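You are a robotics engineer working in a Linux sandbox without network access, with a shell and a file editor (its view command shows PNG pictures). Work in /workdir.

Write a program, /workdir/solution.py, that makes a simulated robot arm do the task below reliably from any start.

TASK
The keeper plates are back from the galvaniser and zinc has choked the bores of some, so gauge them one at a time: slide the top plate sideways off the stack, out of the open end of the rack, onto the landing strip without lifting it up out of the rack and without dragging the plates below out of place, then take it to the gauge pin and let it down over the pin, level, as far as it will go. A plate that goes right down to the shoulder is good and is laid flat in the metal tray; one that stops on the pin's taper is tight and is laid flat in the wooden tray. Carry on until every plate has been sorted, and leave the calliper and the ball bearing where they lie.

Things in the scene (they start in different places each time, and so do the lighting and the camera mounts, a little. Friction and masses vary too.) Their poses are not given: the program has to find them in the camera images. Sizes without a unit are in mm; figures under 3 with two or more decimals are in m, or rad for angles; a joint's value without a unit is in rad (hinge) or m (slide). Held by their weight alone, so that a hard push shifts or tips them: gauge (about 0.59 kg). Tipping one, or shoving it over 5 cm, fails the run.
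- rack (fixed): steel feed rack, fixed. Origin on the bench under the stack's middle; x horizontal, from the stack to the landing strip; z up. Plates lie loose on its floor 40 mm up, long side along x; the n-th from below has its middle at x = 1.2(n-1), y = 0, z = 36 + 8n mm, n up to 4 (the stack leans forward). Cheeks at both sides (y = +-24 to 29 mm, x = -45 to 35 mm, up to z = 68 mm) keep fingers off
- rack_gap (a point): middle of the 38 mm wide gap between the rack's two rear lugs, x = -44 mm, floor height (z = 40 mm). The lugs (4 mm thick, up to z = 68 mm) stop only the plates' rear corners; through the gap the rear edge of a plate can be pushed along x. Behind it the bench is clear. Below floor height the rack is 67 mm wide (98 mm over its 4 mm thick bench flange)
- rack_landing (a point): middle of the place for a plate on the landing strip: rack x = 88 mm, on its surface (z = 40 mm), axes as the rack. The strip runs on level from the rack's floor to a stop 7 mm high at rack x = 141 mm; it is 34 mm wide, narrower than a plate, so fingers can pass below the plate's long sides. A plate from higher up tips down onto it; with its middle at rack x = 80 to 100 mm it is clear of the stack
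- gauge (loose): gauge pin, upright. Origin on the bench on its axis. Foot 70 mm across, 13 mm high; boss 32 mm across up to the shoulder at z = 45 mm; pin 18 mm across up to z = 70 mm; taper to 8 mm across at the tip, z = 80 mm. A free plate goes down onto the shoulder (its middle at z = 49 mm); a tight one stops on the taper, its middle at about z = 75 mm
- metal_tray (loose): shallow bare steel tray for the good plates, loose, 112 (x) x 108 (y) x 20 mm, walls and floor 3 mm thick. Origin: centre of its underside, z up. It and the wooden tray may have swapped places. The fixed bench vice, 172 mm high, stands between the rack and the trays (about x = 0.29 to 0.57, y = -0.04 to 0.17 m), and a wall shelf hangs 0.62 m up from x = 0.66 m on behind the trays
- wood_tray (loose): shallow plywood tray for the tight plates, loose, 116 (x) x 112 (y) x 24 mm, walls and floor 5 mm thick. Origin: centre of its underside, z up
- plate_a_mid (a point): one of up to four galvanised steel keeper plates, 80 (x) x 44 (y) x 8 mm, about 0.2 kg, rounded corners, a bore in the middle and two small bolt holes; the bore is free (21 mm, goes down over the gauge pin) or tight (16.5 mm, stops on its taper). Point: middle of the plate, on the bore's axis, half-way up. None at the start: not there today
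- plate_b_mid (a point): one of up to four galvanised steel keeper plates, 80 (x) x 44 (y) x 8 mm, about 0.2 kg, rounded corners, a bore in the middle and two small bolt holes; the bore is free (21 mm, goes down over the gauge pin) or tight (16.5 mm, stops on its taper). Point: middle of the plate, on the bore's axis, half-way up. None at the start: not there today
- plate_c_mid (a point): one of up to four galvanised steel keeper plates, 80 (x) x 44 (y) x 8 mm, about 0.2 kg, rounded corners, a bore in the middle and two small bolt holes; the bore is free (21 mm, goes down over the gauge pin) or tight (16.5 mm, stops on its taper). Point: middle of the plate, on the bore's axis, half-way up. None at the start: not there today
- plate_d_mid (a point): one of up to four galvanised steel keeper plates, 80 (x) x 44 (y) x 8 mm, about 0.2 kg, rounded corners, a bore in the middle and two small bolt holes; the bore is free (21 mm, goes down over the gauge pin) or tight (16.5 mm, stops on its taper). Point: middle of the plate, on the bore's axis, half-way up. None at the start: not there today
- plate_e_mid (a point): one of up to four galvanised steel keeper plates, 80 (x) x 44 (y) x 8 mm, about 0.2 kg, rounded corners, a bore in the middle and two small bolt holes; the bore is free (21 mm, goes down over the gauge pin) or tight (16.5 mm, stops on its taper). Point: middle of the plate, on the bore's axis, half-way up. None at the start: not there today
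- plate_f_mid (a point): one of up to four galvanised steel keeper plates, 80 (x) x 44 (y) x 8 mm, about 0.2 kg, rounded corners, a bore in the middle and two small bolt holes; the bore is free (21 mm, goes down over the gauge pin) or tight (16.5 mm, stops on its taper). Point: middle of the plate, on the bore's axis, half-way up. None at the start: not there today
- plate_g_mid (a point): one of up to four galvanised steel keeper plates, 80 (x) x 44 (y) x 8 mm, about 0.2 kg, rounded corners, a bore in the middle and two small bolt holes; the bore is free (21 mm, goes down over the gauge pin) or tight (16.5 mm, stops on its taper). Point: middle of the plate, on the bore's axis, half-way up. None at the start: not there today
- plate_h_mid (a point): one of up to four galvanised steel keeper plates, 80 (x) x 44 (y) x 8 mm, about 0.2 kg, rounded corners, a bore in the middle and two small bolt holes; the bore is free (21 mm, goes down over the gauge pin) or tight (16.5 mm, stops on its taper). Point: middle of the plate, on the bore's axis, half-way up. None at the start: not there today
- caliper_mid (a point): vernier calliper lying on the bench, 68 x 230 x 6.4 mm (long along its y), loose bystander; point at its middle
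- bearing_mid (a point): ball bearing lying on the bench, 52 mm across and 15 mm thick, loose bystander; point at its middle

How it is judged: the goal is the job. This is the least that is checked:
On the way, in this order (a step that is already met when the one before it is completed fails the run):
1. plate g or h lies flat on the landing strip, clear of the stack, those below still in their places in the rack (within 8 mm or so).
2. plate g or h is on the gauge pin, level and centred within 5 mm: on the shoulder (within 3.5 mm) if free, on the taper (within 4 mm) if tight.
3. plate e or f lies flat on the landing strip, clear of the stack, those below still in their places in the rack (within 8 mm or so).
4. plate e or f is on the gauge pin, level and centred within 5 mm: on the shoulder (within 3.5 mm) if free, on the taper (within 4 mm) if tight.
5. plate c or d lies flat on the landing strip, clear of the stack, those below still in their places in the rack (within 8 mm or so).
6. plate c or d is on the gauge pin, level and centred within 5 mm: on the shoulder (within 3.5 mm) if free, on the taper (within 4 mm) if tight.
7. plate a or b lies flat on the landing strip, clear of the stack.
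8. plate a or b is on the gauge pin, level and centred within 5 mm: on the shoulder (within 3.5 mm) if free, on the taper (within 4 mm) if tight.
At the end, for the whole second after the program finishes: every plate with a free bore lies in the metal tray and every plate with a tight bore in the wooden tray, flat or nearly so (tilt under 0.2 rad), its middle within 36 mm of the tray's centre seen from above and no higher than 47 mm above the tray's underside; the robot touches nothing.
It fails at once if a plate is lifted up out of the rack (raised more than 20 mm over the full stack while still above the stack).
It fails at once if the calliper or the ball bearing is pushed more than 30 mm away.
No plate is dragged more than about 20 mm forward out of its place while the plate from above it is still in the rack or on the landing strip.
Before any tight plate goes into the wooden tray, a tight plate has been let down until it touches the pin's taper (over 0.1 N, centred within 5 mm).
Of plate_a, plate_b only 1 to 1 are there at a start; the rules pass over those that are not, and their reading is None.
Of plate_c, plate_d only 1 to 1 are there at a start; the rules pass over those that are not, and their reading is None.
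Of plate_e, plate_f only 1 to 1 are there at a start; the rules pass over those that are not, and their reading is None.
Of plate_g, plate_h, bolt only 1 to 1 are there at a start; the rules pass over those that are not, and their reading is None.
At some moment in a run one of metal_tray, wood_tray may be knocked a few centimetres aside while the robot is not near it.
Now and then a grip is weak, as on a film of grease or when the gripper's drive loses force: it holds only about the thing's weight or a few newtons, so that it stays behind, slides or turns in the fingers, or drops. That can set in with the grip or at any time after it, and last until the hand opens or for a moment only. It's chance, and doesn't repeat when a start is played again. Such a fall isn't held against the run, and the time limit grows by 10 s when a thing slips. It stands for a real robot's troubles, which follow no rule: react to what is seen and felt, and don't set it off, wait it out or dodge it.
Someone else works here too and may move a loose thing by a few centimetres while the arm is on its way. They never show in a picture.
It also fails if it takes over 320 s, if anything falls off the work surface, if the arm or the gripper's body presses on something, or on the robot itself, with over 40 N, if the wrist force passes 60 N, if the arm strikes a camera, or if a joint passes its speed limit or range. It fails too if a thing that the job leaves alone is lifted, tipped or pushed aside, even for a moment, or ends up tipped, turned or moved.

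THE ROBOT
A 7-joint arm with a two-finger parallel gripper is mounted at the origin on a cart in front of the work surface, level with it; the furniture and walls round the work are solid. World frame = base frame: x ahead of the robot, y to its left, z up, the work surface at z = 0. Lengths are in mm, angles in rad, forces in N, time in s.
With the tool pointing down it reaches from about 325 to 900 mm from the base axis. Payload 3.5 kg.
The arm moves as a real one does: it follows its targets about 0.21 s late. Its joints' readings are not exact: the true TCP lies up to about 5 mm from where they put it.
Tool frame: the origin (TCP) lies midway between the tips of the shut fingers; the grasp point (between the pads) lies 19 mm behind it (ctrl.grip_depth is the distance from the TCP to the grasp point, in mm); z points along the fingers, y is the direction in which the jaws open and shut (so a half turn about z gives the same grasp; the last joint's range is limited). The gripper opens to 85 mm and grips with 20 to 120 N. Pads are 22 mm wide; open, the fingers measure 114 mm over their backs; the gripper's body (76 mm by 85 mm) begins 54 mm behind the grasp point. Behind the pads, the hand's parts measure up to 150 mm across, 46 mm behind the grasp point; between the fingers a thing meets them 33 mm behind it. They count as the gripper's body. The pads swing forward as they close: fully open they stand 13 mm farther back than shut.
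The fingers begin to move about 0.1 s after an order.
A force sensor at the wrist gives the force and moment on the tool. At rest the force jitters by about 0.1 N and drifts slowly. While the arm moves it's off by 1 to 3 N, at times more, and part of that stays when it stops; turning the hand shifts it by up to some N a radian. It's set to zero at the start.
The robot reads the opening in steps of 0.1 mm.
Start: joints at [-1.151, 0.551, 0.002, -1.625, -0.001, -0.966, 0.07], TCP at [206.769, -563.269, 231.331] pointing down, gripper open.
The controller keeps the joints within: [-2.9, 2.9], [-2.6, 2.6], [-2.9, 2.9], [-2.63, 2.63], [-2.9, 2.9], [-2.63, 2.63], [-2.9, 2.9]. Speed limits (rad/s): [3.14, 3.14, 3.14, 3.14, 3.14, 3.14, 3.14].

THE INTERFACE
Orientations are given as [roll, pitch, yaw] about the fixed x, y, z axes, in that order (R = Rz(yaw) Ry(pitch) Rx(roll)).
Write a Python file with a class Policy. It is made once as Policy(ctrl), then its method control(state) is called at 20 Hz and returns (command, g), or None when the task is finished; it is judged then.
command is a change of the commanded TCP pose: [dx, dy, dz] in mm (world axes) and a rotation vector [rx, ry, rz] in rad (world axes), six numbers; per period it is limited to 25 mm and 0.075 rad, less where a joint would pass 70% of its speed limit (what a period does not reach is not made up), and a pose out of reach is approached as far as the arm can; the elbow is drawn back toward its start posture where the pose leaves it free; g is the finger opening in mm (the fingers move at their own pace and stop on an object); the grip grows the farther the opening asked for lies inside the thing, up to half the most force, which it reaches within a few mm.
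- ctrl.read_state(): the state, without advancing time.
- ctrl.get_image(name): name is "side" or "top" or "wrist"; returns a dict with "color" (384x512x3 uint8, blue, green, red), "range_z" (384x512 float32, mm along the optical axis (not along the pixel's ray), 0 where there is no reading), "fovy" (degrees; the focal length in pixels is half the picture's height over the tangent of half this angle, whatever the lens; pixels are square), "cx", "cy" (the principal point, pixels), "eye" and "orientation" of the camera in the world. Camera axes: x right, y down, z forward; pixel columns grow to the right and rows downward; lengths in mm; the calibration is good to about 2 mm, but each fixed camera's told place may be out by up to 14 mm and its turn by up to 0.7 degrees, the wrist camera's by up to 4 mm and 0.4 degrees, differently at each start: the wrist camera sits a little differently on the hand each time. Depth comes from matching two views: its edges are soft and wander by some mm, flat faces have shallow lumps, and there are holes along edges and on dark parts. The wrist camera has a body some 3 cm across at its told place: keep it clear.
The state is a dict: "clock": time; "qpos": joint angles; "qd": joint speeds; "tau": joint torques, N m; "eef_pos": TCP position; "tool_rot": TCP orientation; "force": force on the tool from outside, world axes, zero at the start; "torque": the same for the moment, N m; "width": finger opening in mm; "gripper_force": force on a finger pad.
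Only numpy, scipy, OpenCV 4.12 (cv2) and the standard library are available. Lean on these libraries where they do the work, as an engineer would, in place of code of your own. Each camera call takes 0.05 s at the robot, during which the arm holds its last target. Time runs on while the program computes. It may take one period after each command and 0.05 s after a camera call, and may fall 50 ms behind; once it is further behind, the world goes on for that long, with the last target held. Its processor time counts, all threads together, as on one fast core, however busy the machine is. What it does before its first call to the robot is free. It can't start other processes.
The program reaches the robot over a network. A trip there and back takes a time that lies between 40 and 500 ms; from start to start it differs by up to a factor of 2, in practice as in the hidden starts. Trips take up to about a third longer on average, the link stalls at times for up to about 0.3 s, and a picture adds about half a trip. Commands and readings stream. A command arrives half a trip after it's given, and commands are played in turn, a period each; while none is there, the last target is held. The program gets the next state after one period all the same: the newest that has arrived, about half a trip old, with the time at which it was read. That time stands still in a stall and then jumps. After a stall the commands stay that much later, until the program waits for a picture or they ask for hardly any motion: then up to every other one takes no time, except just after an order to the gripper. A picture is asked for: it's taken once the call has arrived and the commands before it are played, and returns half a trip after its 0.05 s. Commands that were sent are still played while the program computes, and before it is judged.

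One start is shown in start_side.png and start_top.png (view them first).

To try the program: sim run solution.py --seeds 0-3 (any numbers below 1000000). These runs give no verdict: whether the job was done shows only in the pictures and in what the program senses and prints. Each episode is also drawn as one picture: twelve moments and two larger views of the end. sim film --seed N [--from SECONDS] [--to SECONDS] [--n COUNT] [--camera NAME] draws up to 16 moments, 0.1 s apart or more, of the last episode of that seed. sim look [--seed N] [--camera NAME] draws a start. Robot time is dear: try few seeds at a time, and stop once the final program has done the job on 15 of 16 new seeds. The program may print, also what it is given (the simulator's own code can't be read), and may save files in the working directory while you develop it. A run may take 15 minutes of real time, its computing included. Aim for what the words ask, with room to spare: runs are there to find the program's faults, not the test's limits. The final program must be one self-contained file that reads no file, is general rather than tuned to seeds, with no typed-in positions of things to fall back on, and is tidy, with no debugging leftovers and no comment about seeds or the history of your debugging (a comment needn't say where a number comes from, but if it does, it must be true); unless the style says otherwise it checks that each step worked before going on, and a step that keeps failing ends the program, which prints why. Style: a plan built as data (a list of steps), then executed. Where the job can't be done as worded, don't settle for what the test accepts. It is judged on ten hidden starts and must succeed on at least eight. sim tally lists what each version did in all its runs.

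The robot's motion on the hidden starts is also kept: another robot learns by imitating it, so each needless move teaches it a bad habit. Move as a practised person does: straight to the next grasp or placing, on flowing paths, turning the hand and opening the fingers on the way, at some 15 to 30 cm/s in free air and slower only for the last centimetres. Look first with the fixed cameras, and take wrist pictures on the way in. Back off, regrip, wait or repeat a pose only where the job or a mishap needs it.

View /workdir/start_side.png

View /workdir/start_top.png

```bash
cd /workdir; ls -la; sim --help; sim run --help; sim look --help; sim film --help; nproc; python3 -V; python3 -c "import matplotlib"
```

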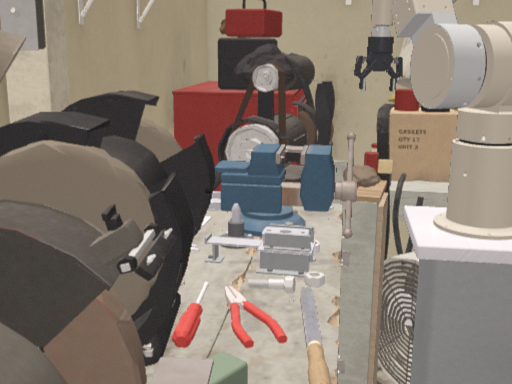

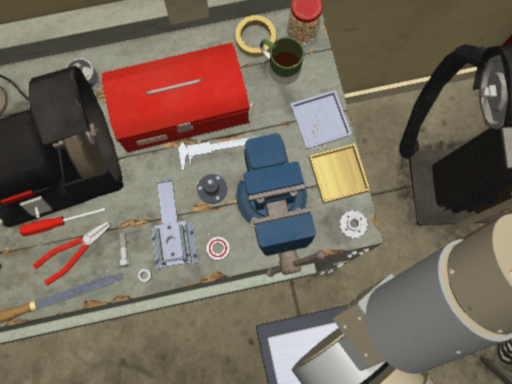

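```text
total 572
drwxr-xr-x  3 agent agent   4096 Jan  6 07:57 .
drwxr-xr-x 23 root  root    4096 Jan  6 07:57 ..
drwxr-xr-x  2 agent agent   4096 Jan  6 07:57 pics
-rw-r--r--  1 agent agent 284238 Jan  1  1970 start_side.png
-rw-r--r--  1 agent agent 285442 Jan  1  1970 start_top.png
usage: sim [-h] {run,look,film,tally} ...

positional arguments:
  {run,look,film,tally}

options:
  -h, --help            show this help message and exit
usage: sim run [-h] [--seeds SEEDS] [--film] program

positional arguments:
  program

options:
  -h, --help     show this help message and exit
  --seeds SEEDS
  --film
usage: sim look [-h] [--seed SEED] [--camera CAMERA]

options:
  -h, --help       show this help message and exit
  --seed SEED
  --camera CAMERA
usage: sim film [-h] [--seed SEED] [--from START] [--to STOP] [--n N]
                [--camera CAMERA]

options:
  -h, --help       show this help message and exit
  --seed SEED
  --from START
  --to STOP
  --n N
  --camera CAMERA
4
Python 3.13.15
Traceback (most recent call last):
  File "<string>", line 1, in <module>
    import matplotlib
ModuleNotFoundError: No module named 'matplotlib'
```

```bash
cd /workdir; mkdir -p dev data; cat > dev/grab.py <<'E'
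import numpy as np, pickle, os, time
class Policy:
    def __init__(s, ctrl):
        s.c=ctrl
        print([a for a in dir(ctrl) if not a.startswith('_')], ctrl.grip_depth)
    def control(s, st):
        d={n:s.c.get_image(n) for n in ('top','side','wrist')}
        d['st']=st
        print(st, s.c.read_state()['clock'])
        for n in ('top','side','wrist'): print(n,{k:v for k,v in d[n].items() if k not in('color','range_z')})
        i=0
        while os.path.exists(f'/workdir/data/s{i}.pkl'): i+=1
        pickle.dump(d,open(f'/workdir/data/s{i}.pkl','wb'))
        return None
E
time sim run dev/grab.py --seeds 0-0; ls data pics; sim tally
```

```text
seed 0: ran (1.9 s)
  peaks (forces smoothed over 0.04 s; joint_speed as a share of its limit): {'wrist_N': 0.16, 'joint_speed': 0.0}
  printed:
    ['MotionError', 'get_image', 'grip_depth', 'read_state'] 18.700000000000003
    {'clock': 0.0, 'qpos': array([-1.15117100e+00,  5.51423141e-01,  3.24378158e-03, -1.62456680e+00,
            7.54937704e-05, -9.65550016e-01,  7.03050626e-02]), 'qd': array([-3.18726981e-03, -3.51646171e-04, -2.13832962e-03,  5.15012590e-05,
            1.14822693e-05,  1.93199778e-03,  1.78998289e-04]), 'tau': array([-5.23636001e-02, -6.94974634e+01, -5.61287691e+00,  1.89837501e+01,
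           -1.21927158e+00, -3.14194654e-02,  5.10519146e-02]), 'eef_pos': array([ 207.88623193, -562.920429  ,  231.1060514 ]), 'tool_rot': array([-3.13983162e+00,  6.82973266e-05, -1.21840845e+00]), 'force': array([0., 0., 0.]), 'torque': array([-0.00403979, -0.00261309, -0.00607649]), 'gripper_force': 0.0, 'width': 85.42799999999998} 0.5583
    top {'fovy': 36.16757450696178, 'cx': 253.23868524665616, 'cy': 184.9650423013204, 'eye': array([ 217.46172465,  214.18194281, 1356.99932265]), 'orientation': array([-2.92562067e+00, -1.32381953e-03, -1.82563226e+00])}
    side {'fovy': 33.9916882917497, 'cx': 257.4043367010801, 'cy': 192.1059173931606, 'eye': array([ 276.88677081, 1396.5798161 ,  380.68140015]), 'orientation': array([-1.81339896,  0.0088186 , -2.99396495])}
    wrist {'fovy': 70.78403153985097, 'cx': 257.3398450246884, 'cy': 191.7733729215551, 'eye': array([ 218.75553765, -649.78313901,  374.80368285]), 'orientation': array([ 2.80614093e+00,  1.14763759e-03, -2.78782521e+00])}
1 run
data:
s0.pkl

pics:
version 1, dev/grab.py: 1 runs, on seeds 0; peak wrist force 0 N, highest fall 0 mm, largest shift of a thing to be left alone 0 mm
The program as it stands hasn't run.

real	0m8.168s
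user	0m0.030s
sys	0m0.008s
```

```bash
cd /workdir; sed -i '/print/d' dev/grab.py; sed -i "/for n in ('top','side','wrist'): *$/d" dev/grab.py; cat dev/grab.py; time sim run dev/grab.py --seeds 1-11 | grep seed
cat > dev/mont.py <<'E'
import pickle,cv2,numpy as np
for cam in('top','side'):
    ims=[pickle.load(open(f'data/s{i}.pkl','rb'))[cam]['color'] for i in range(12)]
    cv2.imwrite(f'pics/m_{cam}.png',np.vstack([np.hstack(ims[i*3:i*3+3]) for i in range(4)]))
E
python3 dev/mont.py; ls pics
```

View /workdir/pics/m_top.png

View /workdir/pics/m_side.png

```text
import numpy as np, pickle, os, time
class Policy:
    def __init__(s, ctrl):
        s.c=ctrl
    def control(s, st):
        d={n:s.c.get_image(n) for n in ('top','side','wrist')}
        d['st']=st
        i=0
        while os.path.exists(f'/workdir/data/s{i}.pkl'): i+=1
        pickle.dump(d,open(f'/workdir/data/s{i}.pkl','wb'))
        return None
seed 1: ran (1.7 s)
seed 2: ran (1.9 s)
seed 3: ran (1.84 s)
seed 4: ran (1.82 s)
seed 5: ran (1.77 s)
seed 6: ran (1.84 s)
seed 7: ran (1.7 s)
seed 8: ran (1.77 s)
seed 9: ran (1.69 s)
seed 10: ran (1.71 s)
seed 11: ran (1.81 s)
m_side.png
m_top.png

real	0m18.109s
user	0m0.032s
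sys	0m0.004s
```

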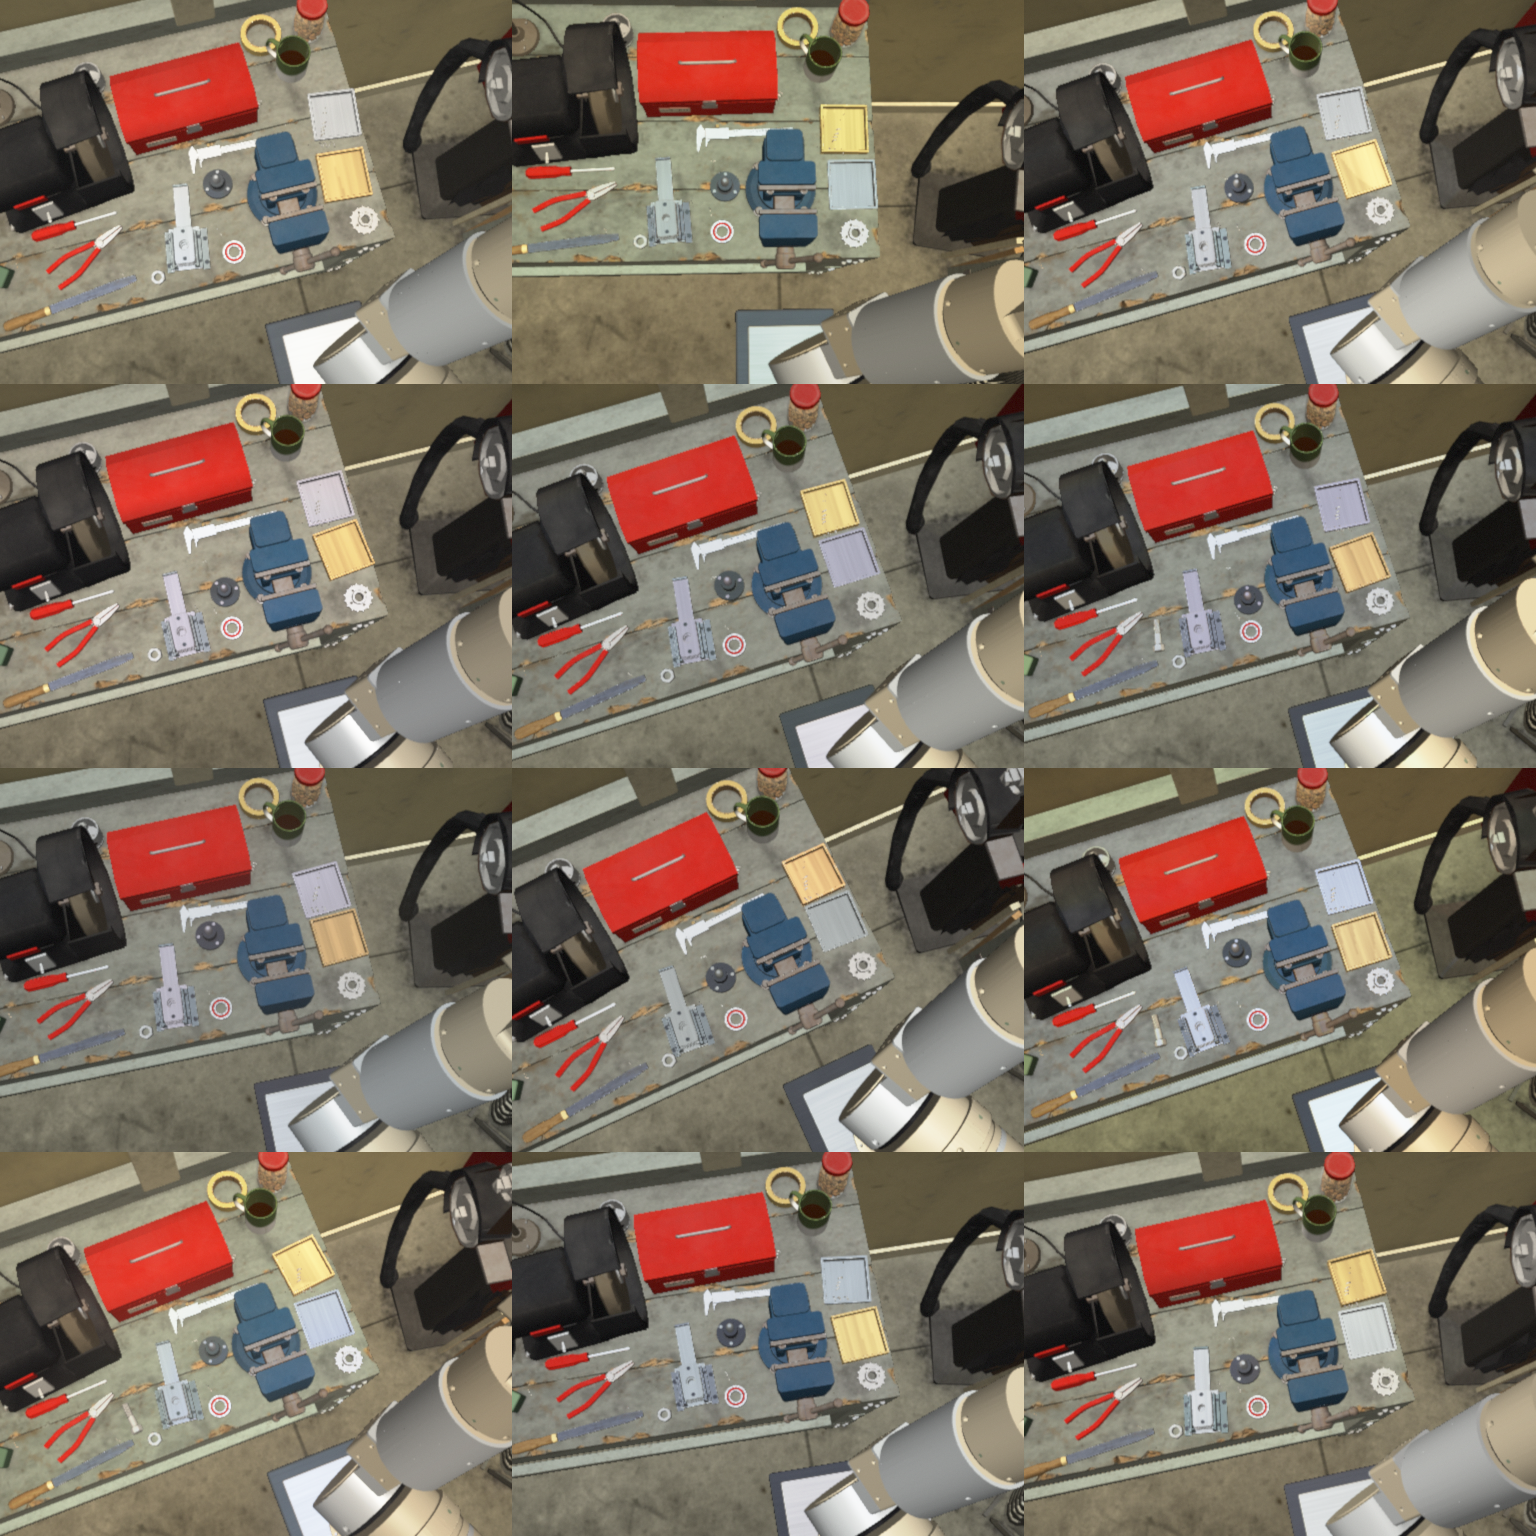

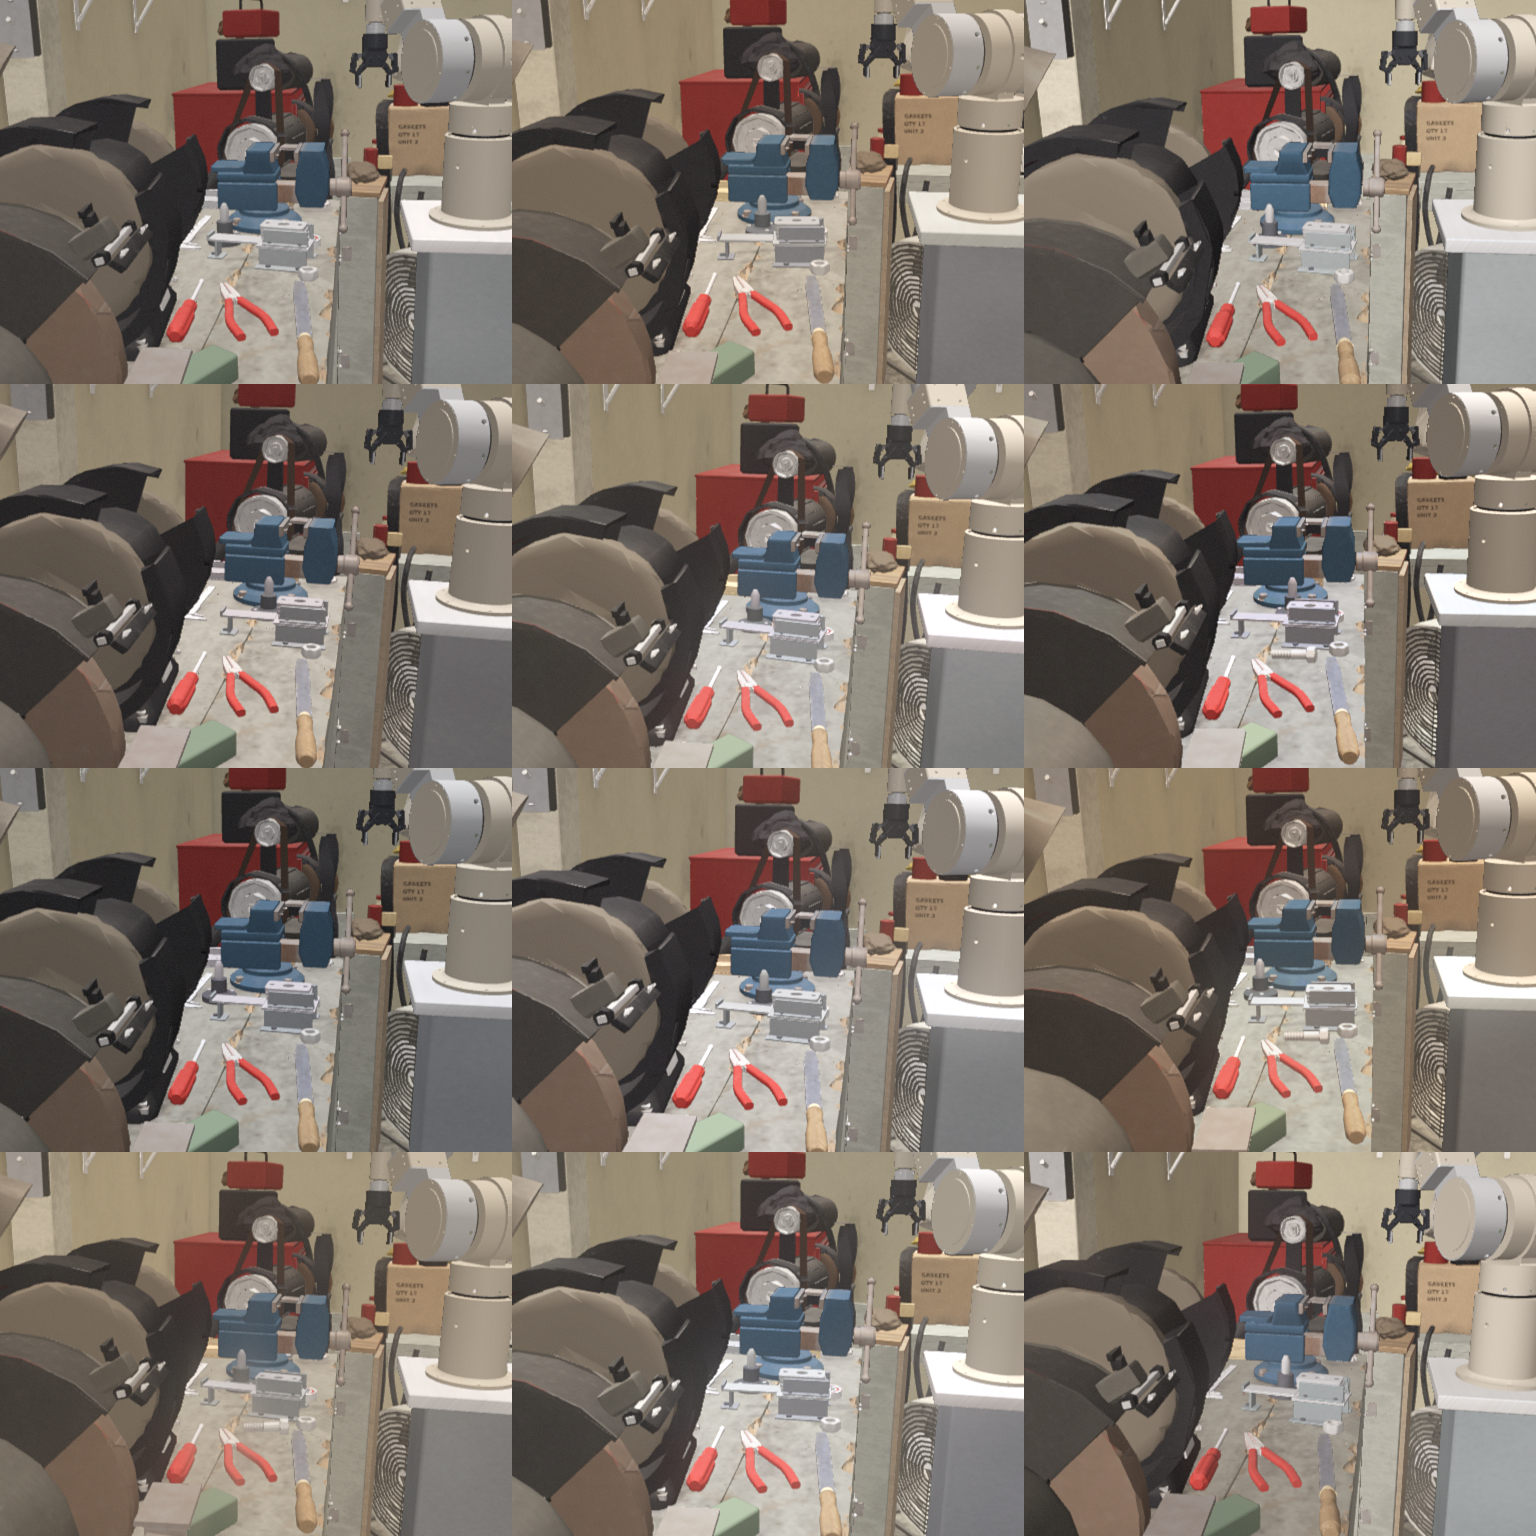

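```bash
cd /workdir; cat > dev/u.py <<'E'
import pickle,cv2,numpy as np
from scipy.spatial.transform import Rotation as Rot
def cloud(im):
    z=im['range_z']; f=192/np.tan(np.radians(im['fovy'])/2)
    v,u=np.mgrid[:384,:512]
    P=np.stack([(u-im['cx'])/f*z,(v-im['cy'])/f*z,z],-1)
    return P@Rot.from_euler('xyz',im['orientation']).as_matrix().T+im['eye'], z>0
def hm(im,x0=250,x1=800,y0=-250,y1=550,res=1.,zmax=100):
    P,ok=cloud(im)
    H=np.full((int((x1-x0)/res),int((y1-y0)/res),3),0,np.uint8);C=H.copy()
    p=P[ok];c=im['color'][ok];o=np.argsort(p[:,2]);p=p[o];c=c[o]
    col=cv2.applyColorMap(np.clip((p[:,2]+10)/(zmax+10)*255,0,255).astype(np.uint8)[:,None],cv2.COLORMAP_TURBO)[:,0]
    for di in(-1,0,1):
      for dj in(-1,0,1):
        i=((x1-p[:,0])/res).astype(int)+di;j=((y1-p[:,1])/res).astype(int)+dj
        m=(i>=0)&(i<H.shape[0])&(j>=0)&(j<H.shape[1])
        H[i[m],j[m]]=col[m];C[i[m],j[m]]=c[m]
    for x in range(x0//100*100+100,x1,100): cv2.putText(C,str(x),(0,int((x1-x)/res)),0,.4,(255,255,255))
    for y in range(y0//100*100+100,y1,100): cv2.putText(C,str(y),(int((y1-y)/res),10),0,.4,(255,255,255))
    return np.hstack([H,C])
E
python3 - <<'E'
import sys;sys.path.insert(0,'dev')
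from u import *
cv2.imwrite('pics/h.png',np.vstack([hm(pickle.load(open(f'data/s{i}.pkl','rb'))['top']) for i in (0,5,6)]))
d=pickle.load(open(f'data/s0.pkl','rb'))
cv2.imwrite('pics/w.png',d['wrist']['color'])
for i in range(12):
    d=pickle.load(open(f'data/s{i}.pkl','rb'));st=d['st'];R=Rot.from_euler('xyz',st['tool_rot'])
    w=d['wrist'];print(R.inv().apply(w['eye']-st['eef_pos']).round(1),(R.inv()*Rot.from_euler('xyz',w['orientation'])).as_euler('xyz',degrees=True).round(1),w['fovy'],d['top']['eye'].round())
E
```

View /workdir/pics/h.png

View /workdir/pics/w.png

```text
[  85.3   19.5 -143.7] [-19.2   0.   89.9] 70.78403153985097 [ 217.  214. 1357.]
[  85.3   19.5 -143.7] [-19.2   0.   89.9] 70.78403153985097 [ 207.  207. 1346.]
[  85.3   19.5 -143.7] [-19.2   0.   89.9] 70.78403153985097 [ 201.  195. 1384.]
[  85.3   19.6 -143.7] [-19.2   0.   89.9] 70.78403153985097 [ 215.  195. 1377.]
[  85.3   19.6 -143.7] [-19.2   0.   89.9] 70.78403153985097 [ 211.  205. 1339.]
[  85.3   19.6 -143.7] [-19.2   0.   89.9] 70.78403153985097 [ 187.  203. 1373.]
[  85.3   19.6 -143.7] [-19.2   0.   89.9] 70.78403153985097 [ 191.  187. 1376.]
[  85.3   19.5 -143.7] [-19.2   0.   89.9] 70.78403153985097 [ 206.  213. 1344.]
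[  85.3   19.6 -143.7] [-19.2   0.   89.9] 70.78403153985097 [ 187.  206. 1372.]
[  85.3   19.5 -143.7] [-19.2   0.   89.9] 70.78403153985097 [ 201.  194. 1378.]
[  85.3   19.5 -143.7] [-19.2   0.   89.9] 70.78403153985097 [ 189.  202. 1376.]
[  85.3   19.6 -143.7] [-19.2   0.   89.9] 70.78403153985097 [ 185.  201. 1347.]
```

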